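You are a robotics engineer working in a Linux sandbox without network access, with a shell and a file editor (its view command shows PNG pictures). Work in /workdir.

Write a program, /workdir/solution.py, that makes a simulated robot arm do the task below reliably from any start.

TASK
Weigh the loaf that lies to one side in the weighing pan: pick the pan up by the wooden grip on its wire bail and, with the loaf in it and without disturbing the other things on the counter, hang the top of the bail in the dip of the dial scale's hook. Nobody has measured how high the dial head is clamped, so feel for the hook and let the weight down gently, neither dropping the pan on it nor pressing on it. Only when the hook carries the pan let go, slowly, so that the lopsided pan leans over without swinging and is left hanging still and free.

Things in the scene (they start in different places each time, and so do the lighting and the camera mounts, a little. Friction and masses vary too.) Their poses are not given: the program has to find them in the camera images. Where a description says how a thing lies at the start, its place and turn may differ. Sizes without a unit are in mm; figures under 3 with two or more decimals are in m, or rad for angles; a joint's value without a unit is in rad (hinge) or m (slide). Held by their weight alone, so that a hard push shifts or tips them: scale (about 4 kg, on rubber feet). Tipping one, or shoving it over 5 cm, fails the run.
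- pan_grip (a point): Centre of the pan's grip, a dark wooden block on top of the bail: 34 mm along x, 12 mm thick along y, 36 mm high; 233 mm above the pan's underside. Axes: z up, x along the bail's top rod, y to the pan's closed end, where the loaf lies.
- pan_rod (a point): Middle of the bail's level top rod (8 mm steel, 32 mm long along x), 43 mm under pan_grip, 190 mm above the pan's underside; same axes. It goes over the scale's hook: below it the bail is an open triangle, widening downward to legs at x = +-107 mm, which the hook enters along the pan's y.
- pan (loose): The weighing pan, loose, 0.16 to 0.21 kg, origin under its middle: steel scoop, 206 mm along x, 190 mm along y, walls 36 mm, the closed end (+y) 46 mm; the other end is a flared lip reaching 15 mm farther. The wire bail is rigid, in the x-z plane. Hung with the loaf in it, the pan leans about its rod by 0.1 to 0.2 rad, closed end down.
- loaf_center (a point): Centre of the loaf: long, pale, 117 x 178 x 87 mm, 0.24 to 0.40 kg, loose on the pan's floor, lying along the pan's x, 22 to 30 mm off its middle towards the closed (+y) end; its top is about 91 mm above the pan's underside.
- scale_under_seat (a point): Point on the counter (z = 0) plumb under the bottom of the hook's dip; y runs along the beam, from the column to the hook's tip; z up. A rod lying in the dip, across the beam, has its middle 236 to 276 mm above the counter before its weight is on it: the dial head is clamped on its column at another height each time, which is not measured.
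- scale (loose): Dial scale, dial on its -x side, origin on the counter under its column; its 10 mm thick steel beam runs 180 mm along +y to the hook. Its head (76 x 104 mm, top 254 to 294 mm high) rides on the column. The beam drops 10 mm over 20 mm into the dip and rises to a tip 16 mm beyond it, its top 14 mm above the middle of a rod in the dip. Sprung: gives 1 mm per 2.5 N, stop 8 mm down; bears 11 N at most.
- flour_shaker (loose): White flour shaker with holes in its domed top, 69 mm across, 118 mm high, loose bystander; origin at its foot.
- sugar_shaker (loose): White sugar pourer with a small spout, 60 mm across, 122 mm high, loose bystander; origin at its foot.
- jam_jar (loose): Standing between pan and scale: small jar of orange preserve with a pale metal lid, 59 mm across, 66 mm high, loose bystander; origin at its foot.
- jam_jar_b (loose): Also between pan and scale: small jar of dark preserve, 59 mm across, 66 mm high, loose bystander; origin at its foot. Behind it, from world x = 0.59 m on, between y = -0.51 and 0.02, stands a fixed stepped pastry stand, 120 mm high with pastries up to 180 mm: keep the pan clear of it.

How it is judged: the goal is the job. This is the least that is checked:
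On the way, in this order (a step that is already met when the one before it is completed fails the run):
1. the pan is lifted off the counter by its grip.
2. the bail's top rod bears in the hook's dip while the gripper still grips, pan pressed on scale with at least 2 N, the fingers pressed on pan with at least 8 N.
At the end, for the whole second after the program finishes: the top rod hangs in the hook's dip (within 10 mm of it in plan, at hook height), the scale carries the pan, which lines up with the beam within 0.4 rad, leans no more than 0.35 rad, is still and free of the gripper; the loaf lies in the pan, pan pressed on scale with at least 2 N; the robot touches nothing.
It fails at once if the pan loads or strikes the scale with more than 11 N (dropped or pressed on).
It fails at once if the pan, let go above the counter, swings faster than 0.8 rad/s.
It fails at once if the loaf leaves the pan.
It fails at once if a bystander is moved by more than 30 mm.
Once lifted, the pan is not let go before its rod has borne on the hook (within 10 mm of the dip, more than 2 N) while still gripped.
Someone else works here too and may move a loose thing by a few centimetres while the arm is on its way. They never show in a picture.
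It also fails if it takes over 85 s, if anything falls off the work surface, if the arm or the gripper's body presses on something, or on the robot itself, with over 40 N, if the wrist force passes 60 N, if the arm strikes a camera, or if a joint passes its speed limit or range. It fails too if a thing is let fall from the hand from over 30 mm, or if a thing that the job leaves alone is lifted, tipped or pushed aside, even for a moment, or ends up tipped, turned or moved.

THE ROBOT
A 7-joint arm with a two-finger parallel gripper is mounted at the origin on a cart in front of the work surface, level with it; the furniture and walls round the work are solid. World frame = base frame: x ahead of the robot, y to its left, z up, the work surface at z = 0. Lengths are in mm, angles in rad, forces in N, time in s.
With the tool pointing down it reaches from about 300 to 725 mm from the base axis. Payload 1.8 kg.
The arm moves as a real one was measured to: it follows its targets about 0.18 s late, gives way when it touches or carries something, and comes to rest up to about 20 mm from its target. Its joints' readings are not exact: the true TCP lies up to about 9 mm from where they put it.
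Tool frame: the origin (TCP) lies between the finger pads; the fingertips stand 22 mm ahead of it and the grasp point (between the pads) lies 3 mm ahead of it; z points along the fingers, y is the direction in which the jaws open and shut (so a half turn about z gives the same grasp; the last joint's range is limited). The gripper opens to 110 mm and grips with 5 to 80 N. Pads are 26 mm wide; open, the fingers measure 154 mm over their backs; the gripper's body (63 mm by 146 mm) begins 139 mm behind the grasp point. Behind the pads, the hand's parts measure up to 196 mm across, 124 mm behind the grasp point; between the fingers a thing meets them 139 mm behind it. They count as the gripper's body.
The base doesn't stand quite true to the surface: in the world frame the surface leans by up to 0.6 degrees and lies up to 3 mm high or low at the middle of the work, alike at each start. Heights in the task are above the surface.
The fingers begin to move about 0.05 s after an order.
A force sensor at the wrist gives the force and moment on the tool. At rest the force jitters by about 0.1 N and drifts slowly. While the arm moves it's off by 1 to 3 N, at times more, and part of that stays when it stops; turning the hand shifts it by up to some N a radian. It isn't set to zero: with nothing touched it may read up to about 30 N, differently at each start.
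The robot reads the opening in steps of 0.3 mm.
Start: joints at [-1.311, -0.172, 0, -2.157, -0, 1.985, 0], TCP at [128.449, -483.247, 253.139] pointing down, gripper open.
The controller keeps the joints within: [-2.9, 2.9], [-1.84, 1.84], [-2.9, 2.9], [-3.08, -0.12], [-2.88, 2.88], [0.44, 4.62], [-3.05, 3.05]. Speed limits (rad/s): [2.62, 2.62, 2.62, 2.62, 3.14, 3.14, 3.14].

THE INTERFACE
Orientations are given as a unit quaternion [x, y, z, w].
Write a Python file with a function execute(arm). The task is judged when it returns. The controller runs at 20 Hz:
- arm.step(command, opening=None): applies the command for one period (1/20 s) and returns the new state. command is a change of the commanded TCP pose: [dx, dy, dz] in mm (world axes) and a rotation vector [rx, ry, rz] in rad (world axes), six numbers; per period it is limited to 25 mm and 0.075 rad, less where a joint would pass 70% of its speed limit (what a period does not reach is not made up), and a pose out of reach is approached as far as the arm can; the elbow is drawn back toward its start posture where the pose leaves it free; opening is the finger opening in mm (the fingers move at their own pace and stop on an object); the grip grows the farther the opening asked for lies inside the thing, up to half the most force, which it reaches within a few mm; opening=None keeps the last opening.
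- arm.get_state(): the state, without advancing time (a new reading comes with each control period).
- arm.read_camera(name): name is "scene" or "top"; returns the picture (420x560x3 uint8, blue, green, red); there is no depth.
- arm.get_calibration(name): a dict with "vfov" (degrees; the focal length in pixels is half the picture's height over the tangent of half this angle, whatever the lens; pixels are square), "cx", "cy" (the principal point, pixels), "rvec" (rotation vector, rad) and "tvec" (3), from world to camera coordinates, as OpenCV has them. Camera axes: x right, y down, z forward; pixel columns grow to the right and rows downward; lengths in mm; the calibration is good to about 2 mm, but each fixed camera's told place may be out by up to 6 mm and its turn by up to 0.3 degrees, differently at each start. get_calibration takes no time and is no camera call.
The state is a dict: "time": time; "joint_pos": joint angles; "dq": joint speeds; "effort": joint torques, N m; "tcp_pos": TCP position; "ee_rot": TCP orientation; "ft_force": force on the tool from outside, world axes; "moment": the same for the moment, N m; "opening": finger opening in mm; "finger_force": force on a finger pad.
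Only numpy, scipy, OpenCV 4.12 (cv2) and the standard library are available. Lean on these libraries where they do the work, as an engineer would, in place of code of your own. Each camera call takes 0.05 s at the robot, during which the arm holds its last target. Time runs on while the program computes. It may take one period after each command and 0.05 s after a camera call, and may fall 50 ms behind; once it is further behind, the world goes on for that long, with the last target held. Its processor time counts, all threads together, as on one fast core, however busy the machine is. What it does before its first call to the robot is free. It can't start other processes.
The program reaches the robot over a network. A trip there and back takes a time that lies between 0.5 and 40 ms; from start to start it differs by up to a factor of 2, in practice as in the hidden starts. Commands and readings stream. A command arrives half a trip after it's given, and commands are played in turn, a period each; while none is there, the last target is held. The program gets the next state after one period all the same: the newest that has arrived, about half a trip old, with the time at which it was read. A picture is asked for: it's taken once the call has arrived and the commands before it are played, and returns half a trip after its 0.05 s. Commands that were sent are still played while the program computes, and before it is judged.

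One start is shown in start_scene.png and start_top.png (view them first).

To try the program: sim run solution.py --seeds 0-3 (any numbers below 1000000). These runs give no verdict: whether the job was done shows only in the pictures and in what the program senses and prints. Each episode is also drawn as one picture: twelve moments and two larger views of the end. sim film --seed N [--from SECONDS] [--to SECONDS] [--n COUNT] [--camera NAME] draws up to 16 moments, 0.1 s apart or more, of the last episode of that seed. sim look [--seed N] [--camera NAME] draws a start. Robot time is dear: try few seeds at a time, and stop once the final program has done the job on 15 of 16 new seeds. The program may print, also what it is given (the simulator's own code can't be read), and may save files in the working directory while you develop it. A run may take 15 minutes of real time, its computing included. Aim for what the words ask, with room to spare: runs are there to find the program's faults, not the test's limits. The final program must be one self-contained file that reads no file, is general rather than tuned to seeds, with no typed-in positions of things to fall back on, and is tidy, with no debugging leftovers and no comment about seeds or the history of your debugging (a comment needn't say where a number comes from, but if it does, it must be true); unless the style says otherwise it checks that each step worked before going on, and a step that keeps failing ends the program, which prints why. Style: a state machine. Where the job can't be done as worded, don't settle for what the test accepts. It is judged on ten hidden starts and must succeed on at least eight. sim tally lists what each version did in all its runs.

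View /workdir/start_scene.png

View /workdir/start_top.png

```bash
cd /workdir; ls -la; sim --help; nproc; python3 -V
```

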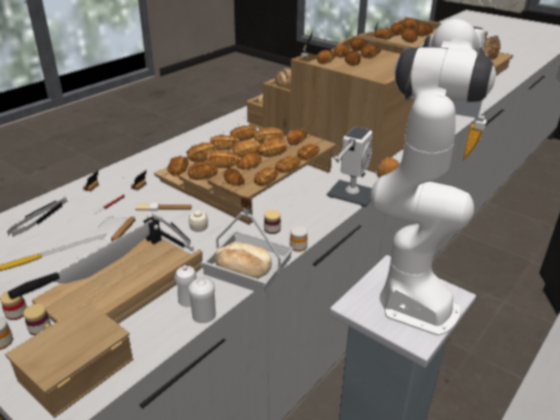

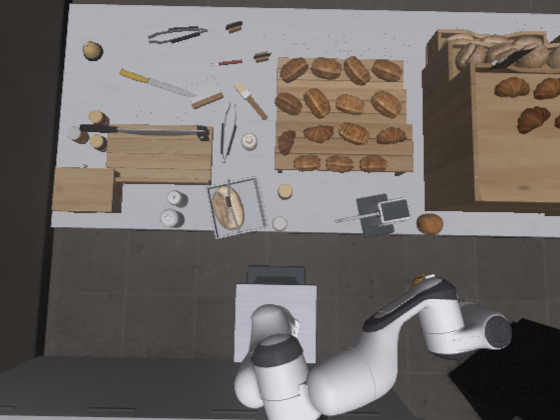

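```text
total 572
drwxr-xr-x  3 agent agent   4096 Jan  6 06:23 .
drwxr-xr-x 23 root  root    4096 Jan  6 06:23 ..
drwxr-xr-x  2 agent agent   4096 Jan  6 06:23 pics
-rw-r--r--  1 agent agent 266057 Jan  1  1970 start_scene.png
-rw-r--r--  1 agent agent 305878 Jan  1  1970 start_top.png
usage: sim [-h] {run,look,film,tally} ...

positional arguments:
  {run,look,film,tally}

options:
  -h, --help            show this help message and exit
4
Python 3.13.15
```

```bash
cd /workdir; sim run -h; sim look -h; sim film -h; ls pics; mkdir -p data; cat > probe.py <<'E'
import numpy as np, cv2, pickle, time, os
def execute(arm):
    s=arm.get_state(); print(s)
    d={'state':s}
    for n in ('scene','top'):
        d[n]=[arm.read_camera(n) for _ in range(3)]
        d[n+'_cal']=arm.get_calibration(n); print(d[n+'_cal'])
    k=len(os.listdir('/workdir/data'))
    pickle.dump(d,open('/workdir/data/s_%d.pkl'%(time.time_ns()),'wb'))
E
sim run probe.py --seeds 0-3; ls data pics
```

```text
usage: sim run [-h] [--seeds SEEDS] [--film] program

positional arguments:
  program

options:
  -h, --help     show this help message and exit
  --seeds SEEDS
  --film
usage: sim look [-h] [--seed SEED] [--camera CAMERA]

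options:
  -h, --help       show this help message and exit
  --seed SEED
  --camera CAMERA
usage: sim film [-h] [--seed SEED] [--from START] [--to STOP] [--n N]
                [--camera CAMERA]

options:
  -h, --help       show this help message and exit
  --seed SEED
  --from START
  --to STOP
  --n N
  --camera CAMERA
seed 0: ran (1.79 s)
  peaks (forces smoothed over 0.04 s; joint_speed as a share of its limit): {'wrist_N': 0.06, 'joint_speed': 0.0}
  printed:
    {'time': 0.0, 'joint_pos': array([-1.31102052e+00, -1.65021316e-01,  3.92232079e-05, -2.15598322e+00,
            1.44416379e-06,  1.98538470e+00,  3.86638722e-05]), 'dq': array([-0.00200427, -0.00031018, -0.00163896,  0.00087254,  0.00090633,
            0.00311439,  0.00026155]), 'effort': array([-3.31441196e-02, -2.82515828e+01, -1.12198707e-01,  2.55941847e+01,
            7.46118409e-01,  2.75785352e+00,  1.38259508e-02]), 'tcp_pos': array([ 128.42494808, -483.1227761 ,  250.16012777]), 'ee_rot': array([ 0.79273374, -0.60956168, -0.00221225, -0.00169771]), 'ft_force': array([  6.62352205,  12.93480679, -21.67883933]), 'moment': array([ 0.4251308 , -0.00916786,  0.1213413 ]), 'finger_force': 0.0, 'opening': 110.403}
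    {'vfov': 41.96822261172936, 'cx': 283.3028303945545, 'cy': 204.9156797029322, 'rvec': array([ 0.78681332, -2.35678414,  1.31090946]), 'tvec': array([ 343.86756623,  262.20540709, 1555.21273357])}
    {'vfov': 60.38406324595437, 'cx': 277.0414269531785, 'cy': 205.70597378166892, 'rvec': array([ 2.17035913, -2.16361311,  0.1311198 ]), 'tvec': array([  21.2211317 ,  486.50881054, 1416.20696919])}
seed 1: ran (1.77 s)
  peaks (forces smoothed over 0.04 s; joint_speed as a share of its limit): {'wrist_N': 0.06, 'joint_speed': 0.0}
  printed:
    {'time': 0.0, 'joint_pos': array([-1.31099571e+00, -1.64998583e-01,  4.62893849e-06, -2.15600791e+00,
            8.45157385e-06,  1.98545031e+00, -1.03671378e-05]), 'dq': array([-0.00172395,  0.00040174,  0.0020184 ,  0.00253092,  0.00114696,
            0.0016593 ,  0.00081076]), 'effort': array([-2.41847575e-02, -2.81849166e+01, -8.01498520e-02,  2.56735433e+01,
            8.05503781e-01,  2.78345800e+00,  1.27821380e-02]), 'tcp_pos': array([ 128.42511924, -483.13254102,  250.14280208]), 'ee_rot': array([ 0.792745  , -0.60954708, -0.00220131, -0.00169703]), 'ft_force': array([  1.9826768 , -12.1853962 ,  -5.58624989]), 'moment': array([ 0.03306178, -0.0240359 ,  0.03791268]), 'finger_force': 0.0, 'opening': 110.403}
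    {'vfov': 41.96822261172936, 'cx': 283.3028303945545, 'cy': 204.9156797029322, 'rvec': array([ 0.83848394, -2.33848611,  1.30998068]), 'tvec': array([ 389.5687833 ,  273.40242543, 1553.0452952 ])}
    {'vfov': 60.38406324595437, 'cx': 277.0414269531785, 'cy': 205.70597378166892, 'rvec': array([ 2.16128591, -2.20222369,  0.1096355 ]), 'tvec': array([  13.20218095,  450.65274168, 1423.33133258])}
seed 2: ran (1.78 s)
  peaks (forces smoothed over 0.04 s; joint_speed as a share of its limit): {'wrist_N': 0.06, 'joint_speed': 0.0}
  printed:
    {'time': 0.0, 'joint_pos': array([-1.31096233e+00, -1.64997734e-01,  2.05831993e-05, -2.15598553e+00,
           -1.85368356e-05,  1.98547021e+00,  6.16462377e-06]), 'dq': array([ 0.0011077 ,  0.00116659,  0.00109746, -0.000525  ,  0.00091032,
            0.00068117,  0.00021819]), 'effort': array([ -0.0343468 , -28.2461086 ,  -0.1797877 ,  25.59345757,
             0.76438232,   2.76237806,  -0.05828404]), 'tcp_pos': array([ 128.44577874, -483.14315553,  250.15462074]), 'ee_rot': array([ 0.79275831, -0.60952986, -0.00219326, -0.00167351]), 'ft_force': array([ -0.49339624,  -4.76321245, -18.56541063]), 'moment': array([ 0.09230096, -0.27808655,  0.06680334]), 'finger_force': 0.0, 'opening': 110.403}
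    {'vfov': 41.96822261172936, 'cx': 283.3028303945545, 'cy': 204.9156797029322, 'rvec': array([ 0.83882088, -2.34685834,  1.3132976 ]), 'tvec': array([ 348.67989976,  275.18847584, 1558.90514529])}
    {'vfov': 60.38406324595437, 'cx': 277.0414269531785, 'cy': 205.70597378166892, 'rvec': array([ 2.13391438, -2.19735771,  0.12076035]), 'tvec': array([  24.66968423,  469.91863238, 1443.5353863 ])}
seed 3: ran (1.8 s)
  peaks (forces smoothed over 0.04 s; joint_speed as a share of its limit): {'wrist_N': 0.06, 'joint_speed': 0.0}
  printed:
    {'time': 0.0, 'joint_pos': array([-1.31098638e+00, -1.65002197e-01, -4.19295617e-06, -2.15598835e+00,
            4.18379128e-05,  1.98543724e+00,  1.39866836e-05]), 'dq': array([ 1.07061512e-04,  1.54492870e-03, -4.29653173e-04, -7.86682192e-05,
           -1.84210769e-05, -9.62191228e-04, -3.17999173e-05]), 'effort': array([ 3.33367296e-02, -2.82176398e+01, -1.44982035e-01,  2.55325745e+01,
            7.62649117e-01,  2.80107277e+00,  2.66956512e-02]), 'tcp_pos': array([ 128.4350613 , -483.13404829,  250.15268411]), 'ee_rot': array([ 0.79273366, -0.60956185, -0.00218758, -0.00170659]), 'ft_force': array([ 6.06099368, -0.10867994,  0.40134551]), 'moment': array([-0.00837676, -0.08362122,  0.04079891]), 'finger_force': 0.0, 'opening': 110.403}
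    {'vfov': 41.96822261172936, 'cx': 283.3028303945545, 'cy': 204.9156797029322, 'rvec': array([ 0.86779398, -2.33690148,  1.32724321]), 'tvec': array([ 360.55229291,  295.14199626, 1561.12190897])}
    {'vfov': 60.38406324595437, 'cx': 277.0414269531785, 'cy': 205.70597378166892, 'rvec': array([ 2.16021787, -2.18706501,  0.10764574]), 'tvec': array([  15.84360103,  465.20588095, 1443.32457469])}
4 run
data:
s_1799216631644985758.pkl
s_1799216631655578627.pkl
s_1799216631818221641.pkl
s_1799216632211423556.pkl

pics:
```

```bash
cd /workdir; cat > view.py <<'E'
import numpy as np, cv2, pickle, glob,sys
fs=sorted(glob.glob('data/s_*.pkl'))[int(sys.argv[1]):int(sys.argv[2])]
rows=[];rows2=[]
for f in fs:
    d=pickle.load(open(f,'rb'))
    for n in('top','scene'):
        c=d[n+'_cal'];R=cv2.Rodrigues(c['rvec'])[0];print(n,-R.T@c['tvec'], np.std(d[n][0].astype(float)-d[n][1])/1.414)
    rows.append(cv2.resize(d['top'][0][155:255,140:450],None,fx=5,fy=5,interpolation=cv2.INTER_CUBIC))
    rows2.append(cv2.resize(d['scene'][0][110:330,160:400],None,fx=4,fy=4,interpolation=cv2.INTER_CUBIC))
cv2.imwrite('pics/t.png',np.vstack(rows))
cv2.imwrite('pics/s.png',np.vstack([np.hstack(rows2[:2]),np.hstack(rows2[2:4])]))
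E
python3 view.py 0 4; ls -R pics . | head -30
```

View /workdir/pics/t.png

View /workdir/pics/s.png

```text
top [ 325.0280251    15.42467486 1481.20633997] 1.000786419214385
scene [-463.65681856 1152.09589216 1054.46942981] 0.4476097528187007
top [ 323.52348243   23.22625606 1457.3700185 ] 1.0061846273779287
scene [-452.36615916 1159.04066487 1044.24710069] 0.43746088120929516
top [ 309.77394357   15.88258265 1486.27533564] 1.0091115324298987
scene [-473.20665668 1140.39326517 1050.27152802] 0.441111918474205
top [ 323.74394586   33.94471864 1461.78690387] 0.9717217912495434
scene [-468.53531753 1140.63943599 1041.68112134] 0.42740984654827785
.:
data
pics
probe.py
start_scene.png
start_top.png
view.py

./data:
s_1799216631644985758.pkl
s_1799216631655578627.pkl
s_1799216631818221641.pkl
s_1799216632211423556.pkl

./pics:
s.png
t.png

pics:
s.png
t.png
```

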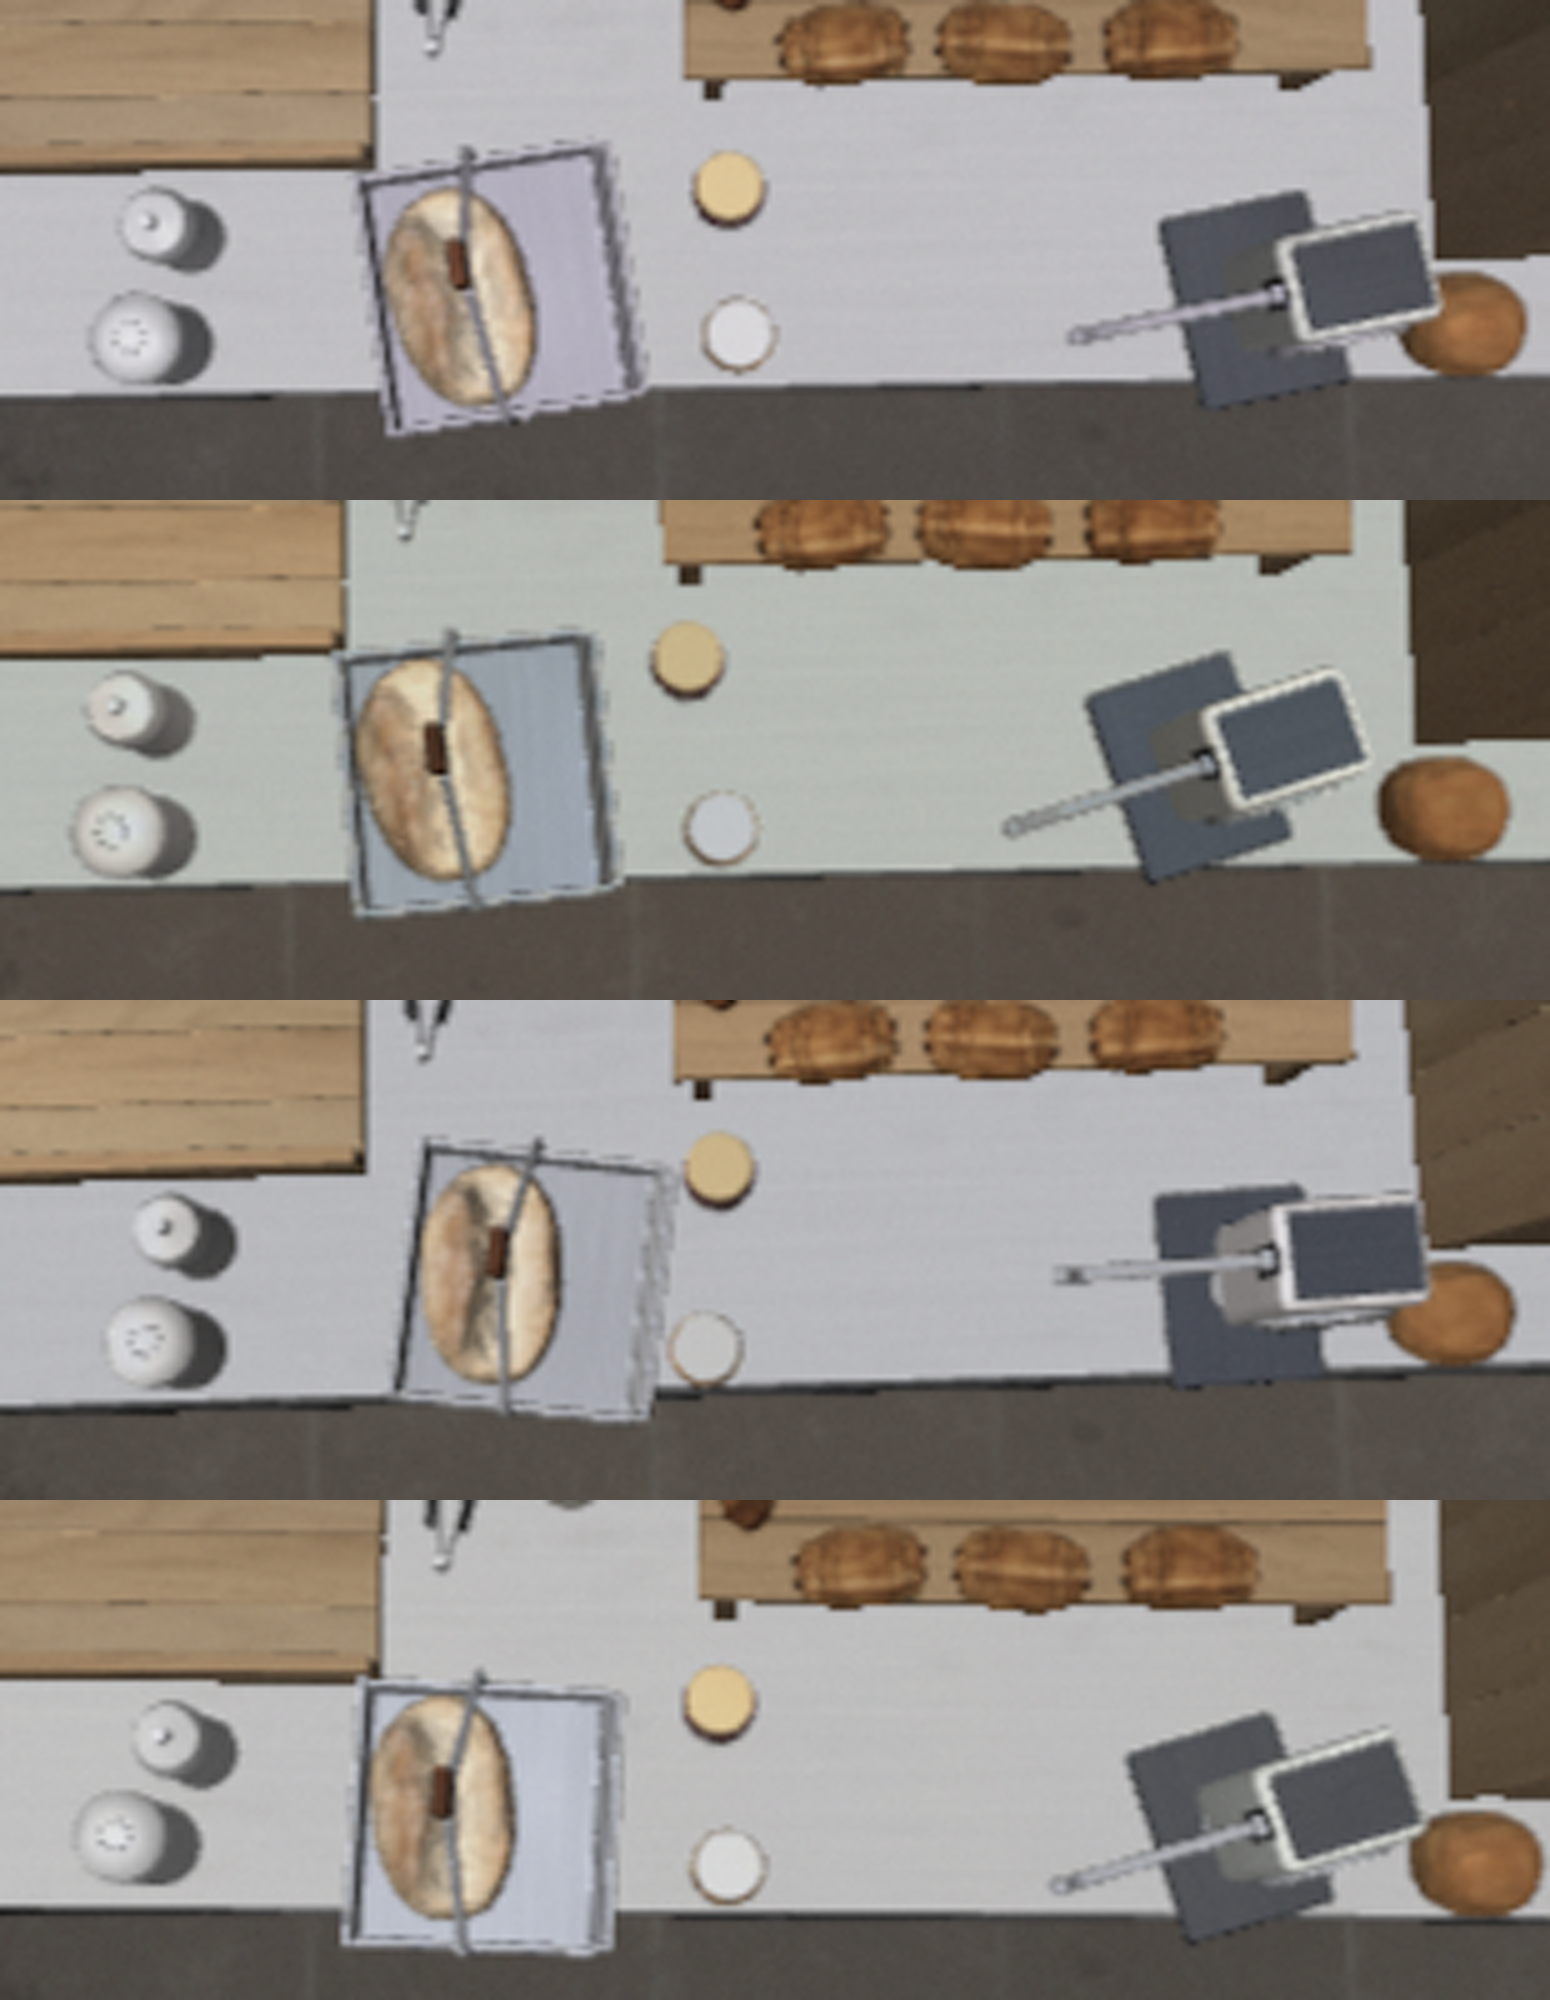

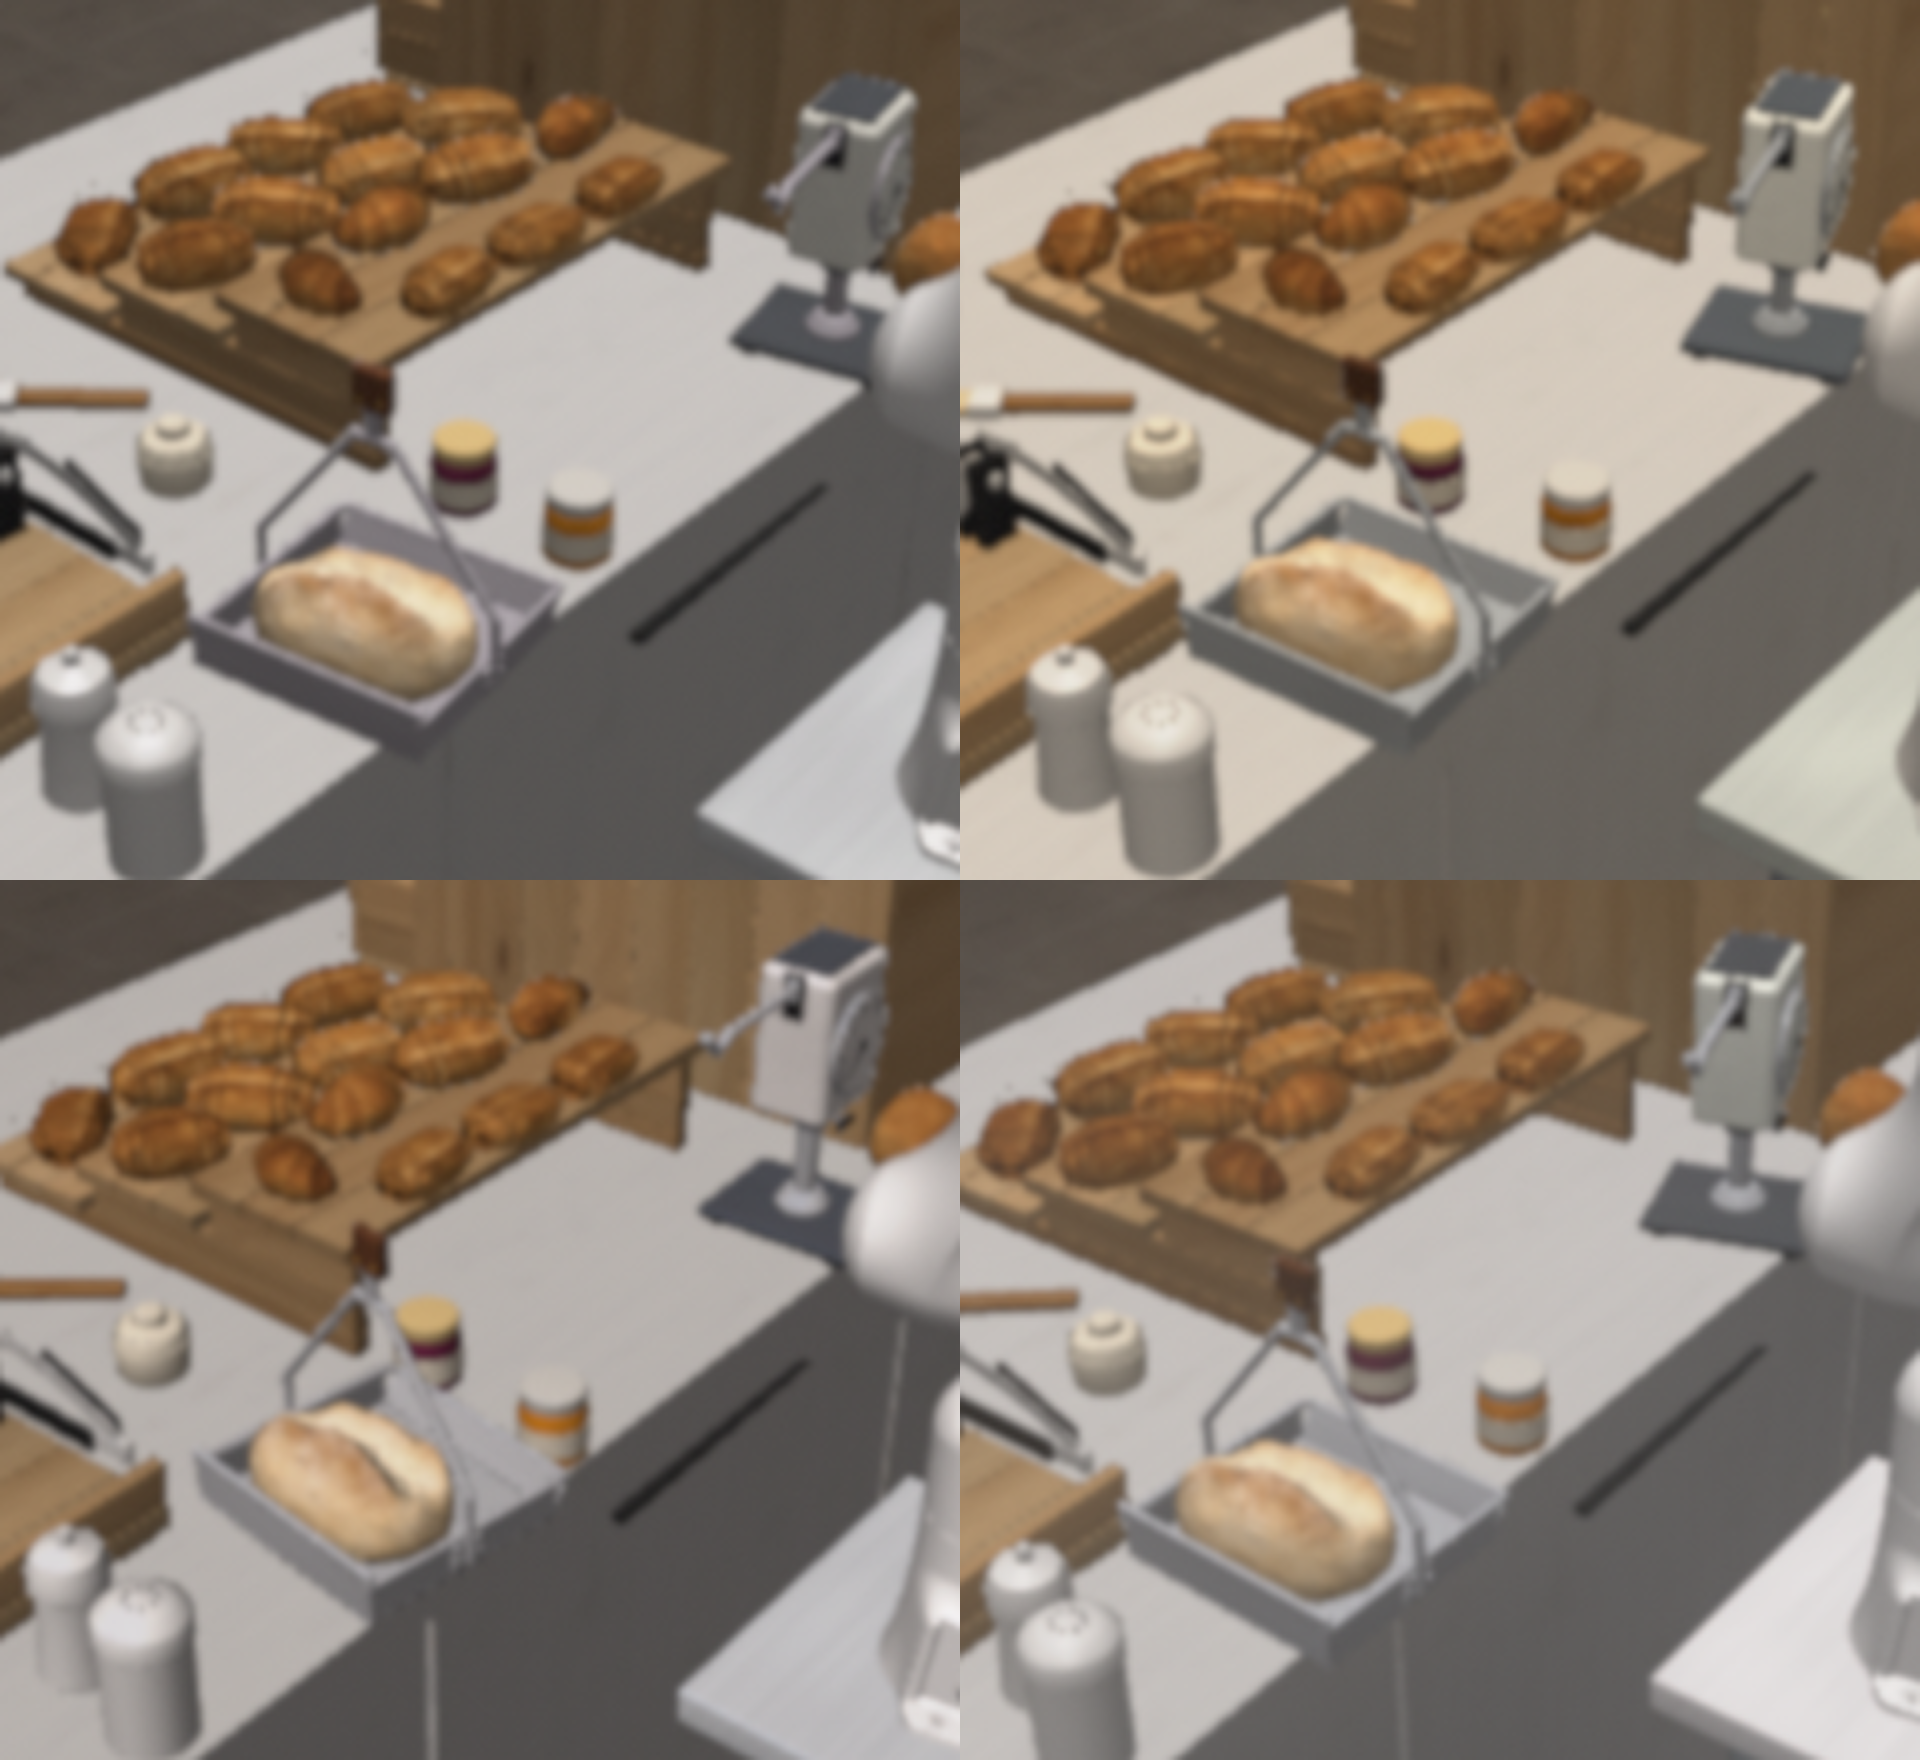

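```bash
cd /workdir; sim run probe.py --seeds 4-15 | grep -c ran; cat > view2.py <<'E'
import numpy as np, cv2, pickle, glob,sys
fs=sorted(glob.glob('data/s_*.pkl'))[4:16]
t=[cv2.resize(pickle.load(open(f,'rb'))['top'][0][155:255,140:450],None,fx=3,fy=3,interpolation=cv2.INTER_CUBIC) for f in fs]
cv2.imwrite('pics/t.png',np.vstack([np.hstack(t[i:i+2]) for i in range(0,12,2)]))
t=[cv2.resize(pickle.load(open(f,'rb'))['scene'][0][110:310,180:400],None,fx=2.2,fy=2.2,interpolation=cv2.INTER_CUBIC) for f in fs]
cv2.imwrite('pics/s.png',np.vstack([np.hstack(t[i:i+4]) for i in range(0,12,4)]))
E
python3 view2.py
```

View /workdir/pics/t.png

View /workdir/pics/s.png

```text
12
```

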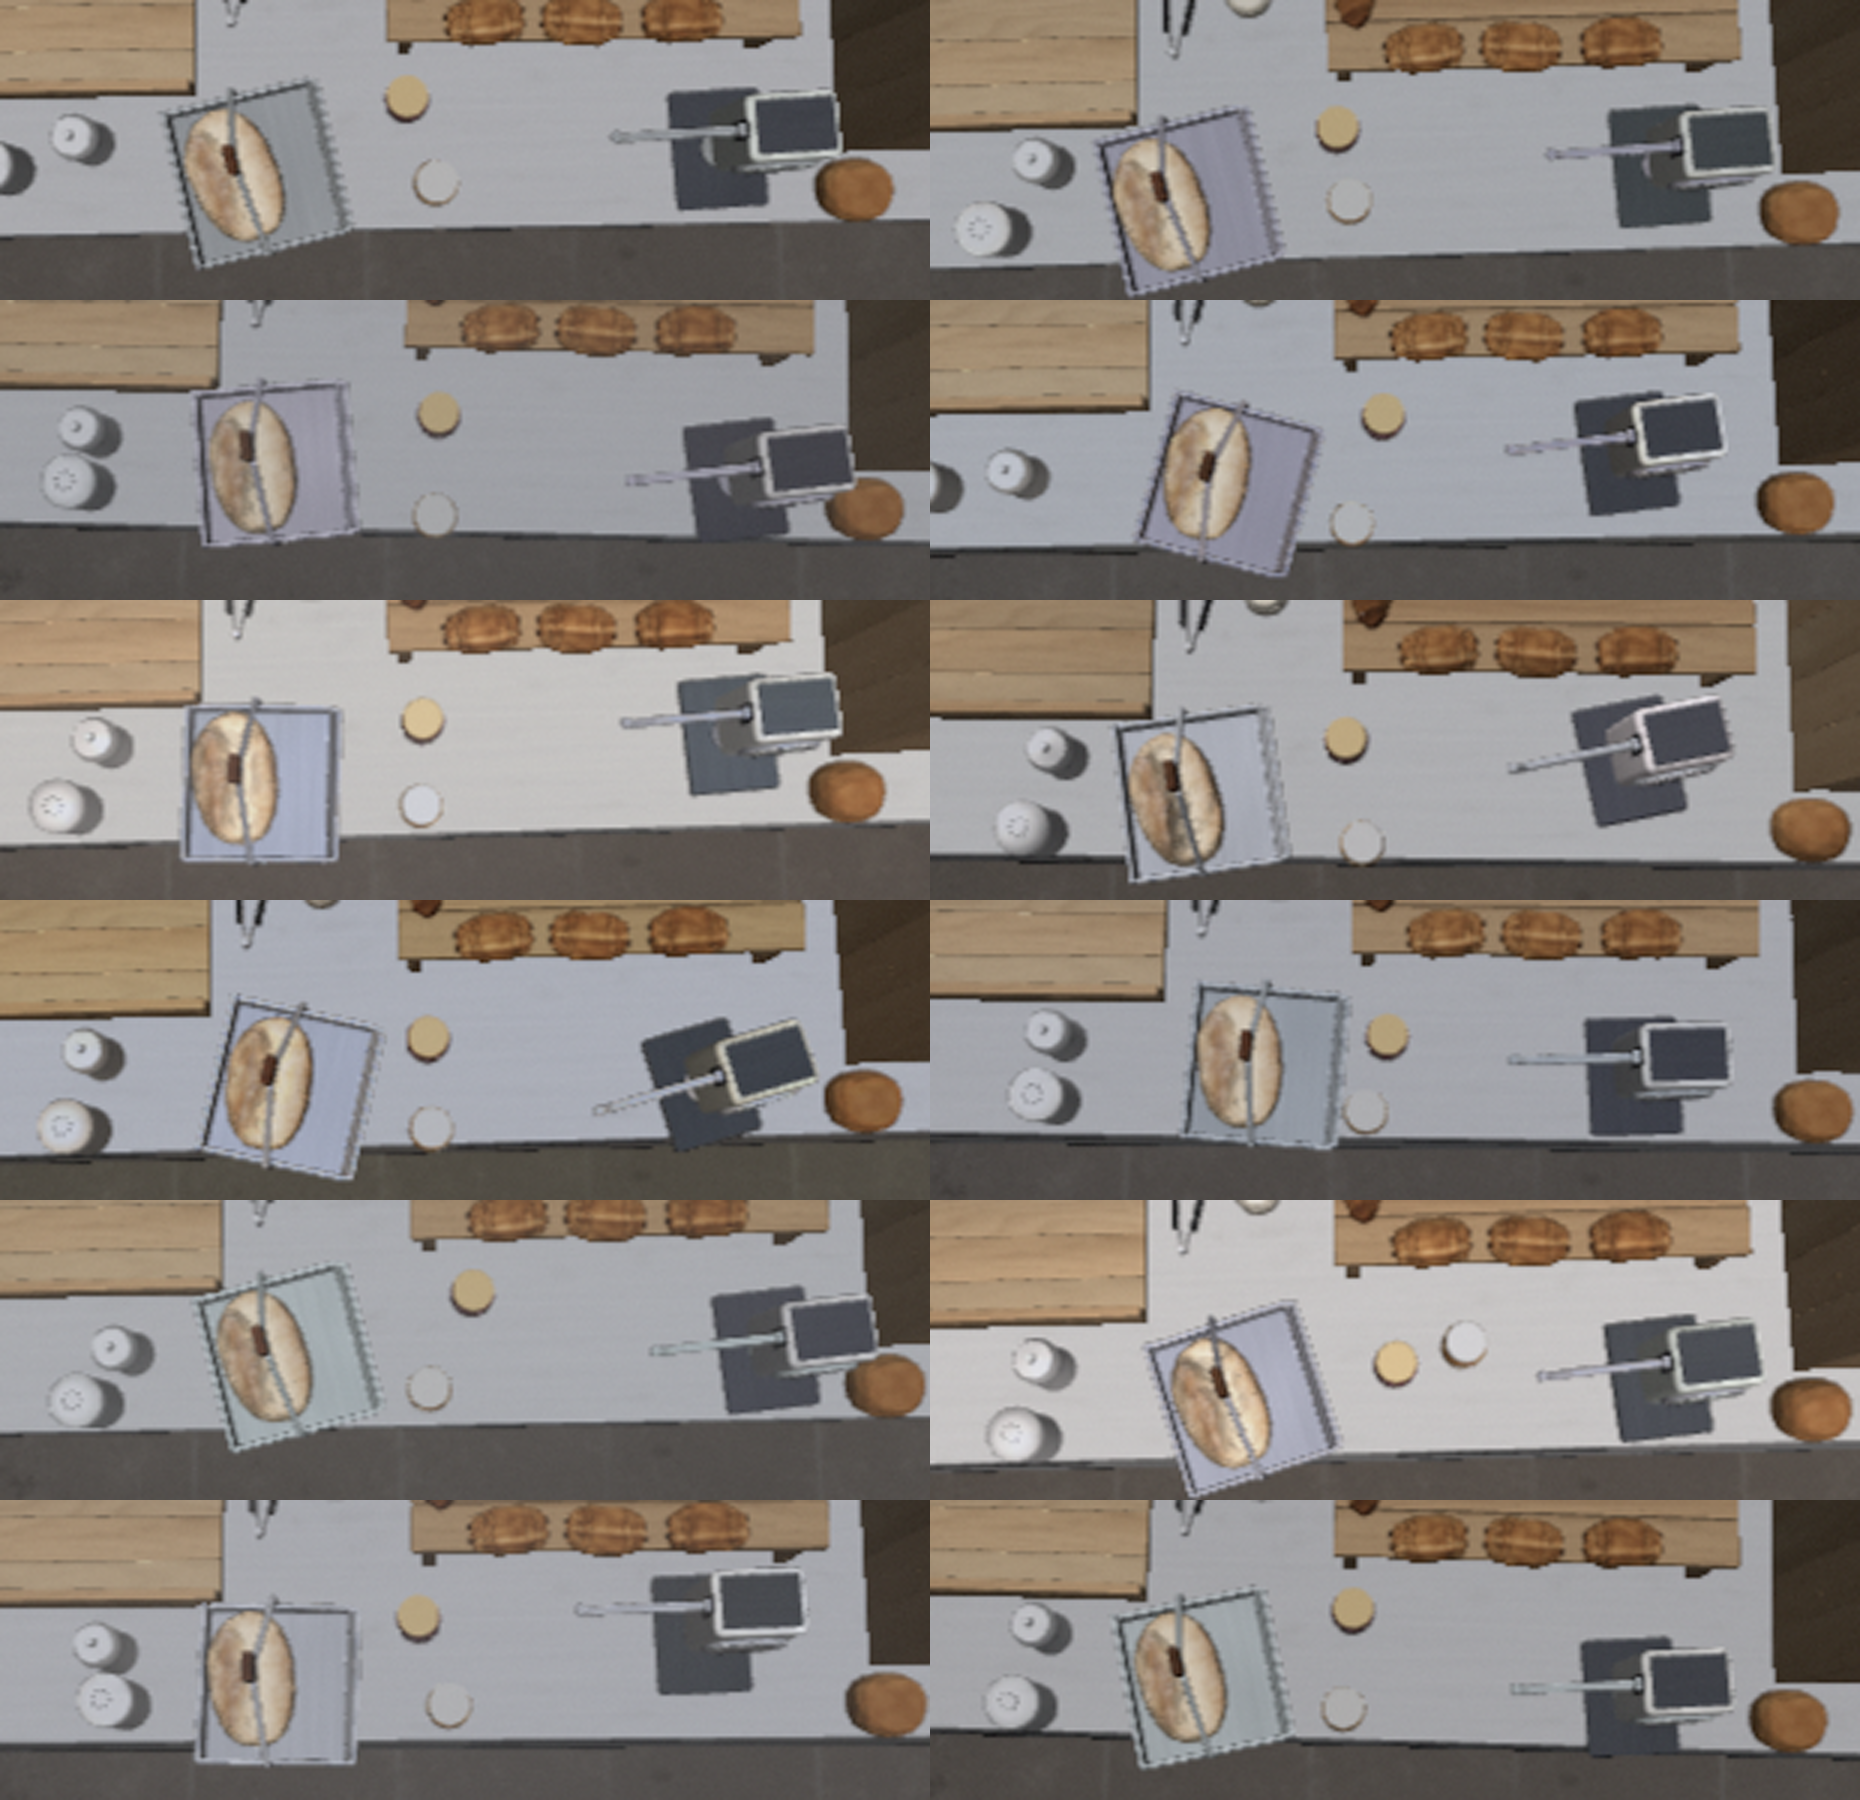

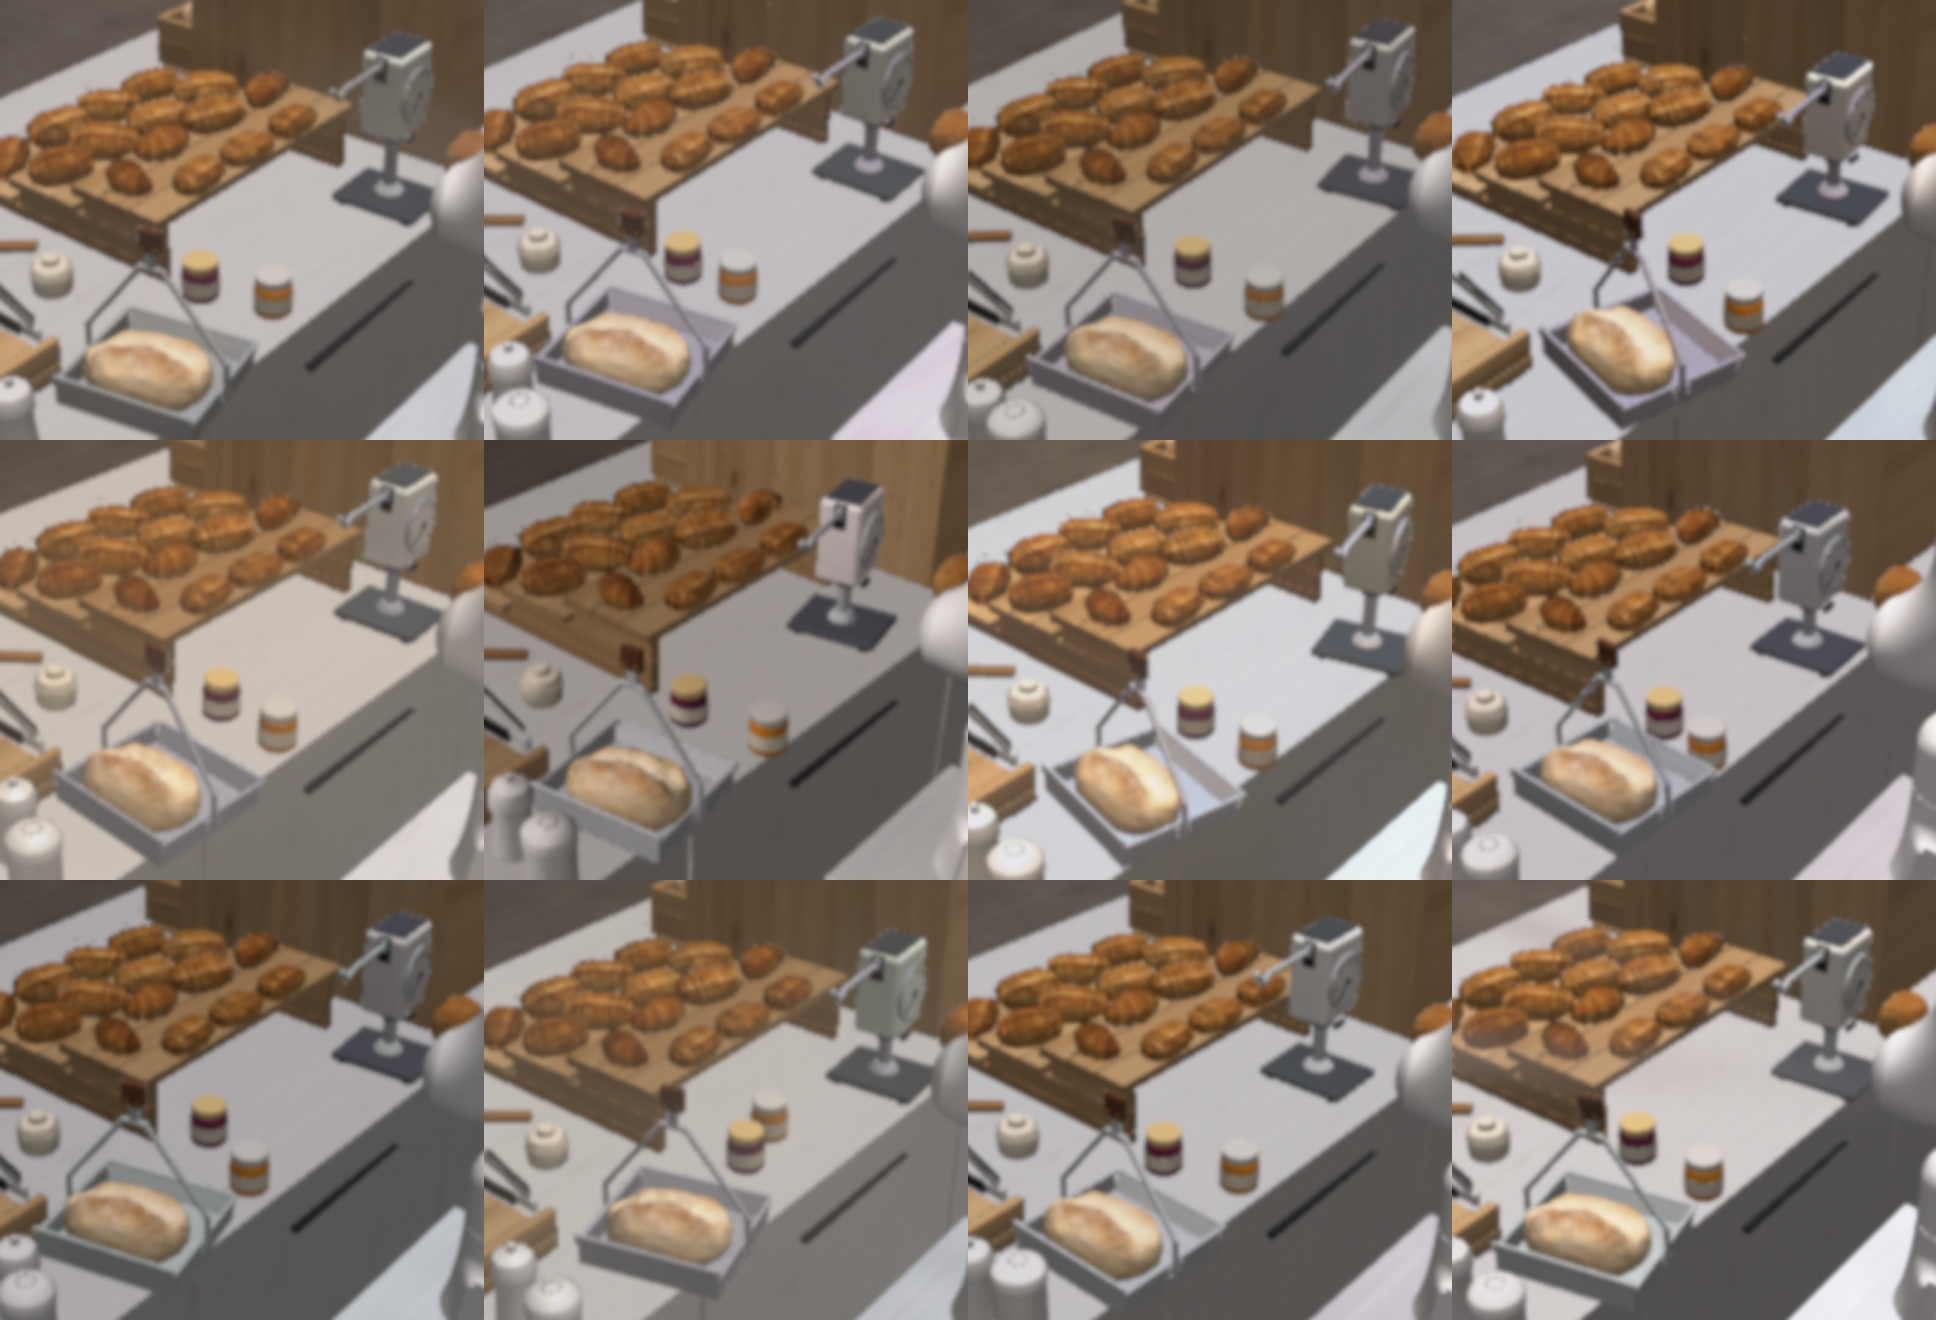

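```bash
cd /workdir; cat > dist.py <<'E'
import numpy as np, cv2, pickle, glob,sys
from scipy.ndimage import map_coordinates
fs=sorted(glob.glob('data/s_*.pkl'))
ims=[]
for f in fs[:4]:
    d=pickle.load(open(f,'rb')); r=[]
    for n in('top','scene'):
        c=d[n+'_cal'];R=cv2.Rodrigues(c['rvec'])[0];F=210/np.tan(np.radians(c['vfov']/2))
        X,Y=np.meshgrid(np.arange(1300,300,-2.),np.arange(1000,-900,-2.),indexing='ij')
        P=np.stack([X,Y,0*X],-1)@R.T+c['tvec']
        u=(F*P[...,0]/P[...,2]+c['cx']).astype('f4');v=(F*P[...,1]/P[...,2]+c['cy']).astype('f4')
        im=cv2.remap(d[n][0],u,v,cv2.INTER_CUBIC)
        for x in (380,1260): cv2.line(im,(0,(1300-x)//2),(999,(1300-x)//2),(0,0,255),1)
        r.append(im)
    ims.append(np.hstack(r))
cv2.imwrite('pics/t.png',np.vstack(ims[:3]))
E
python3 dist.py
```

View /workdir/pics/t.png

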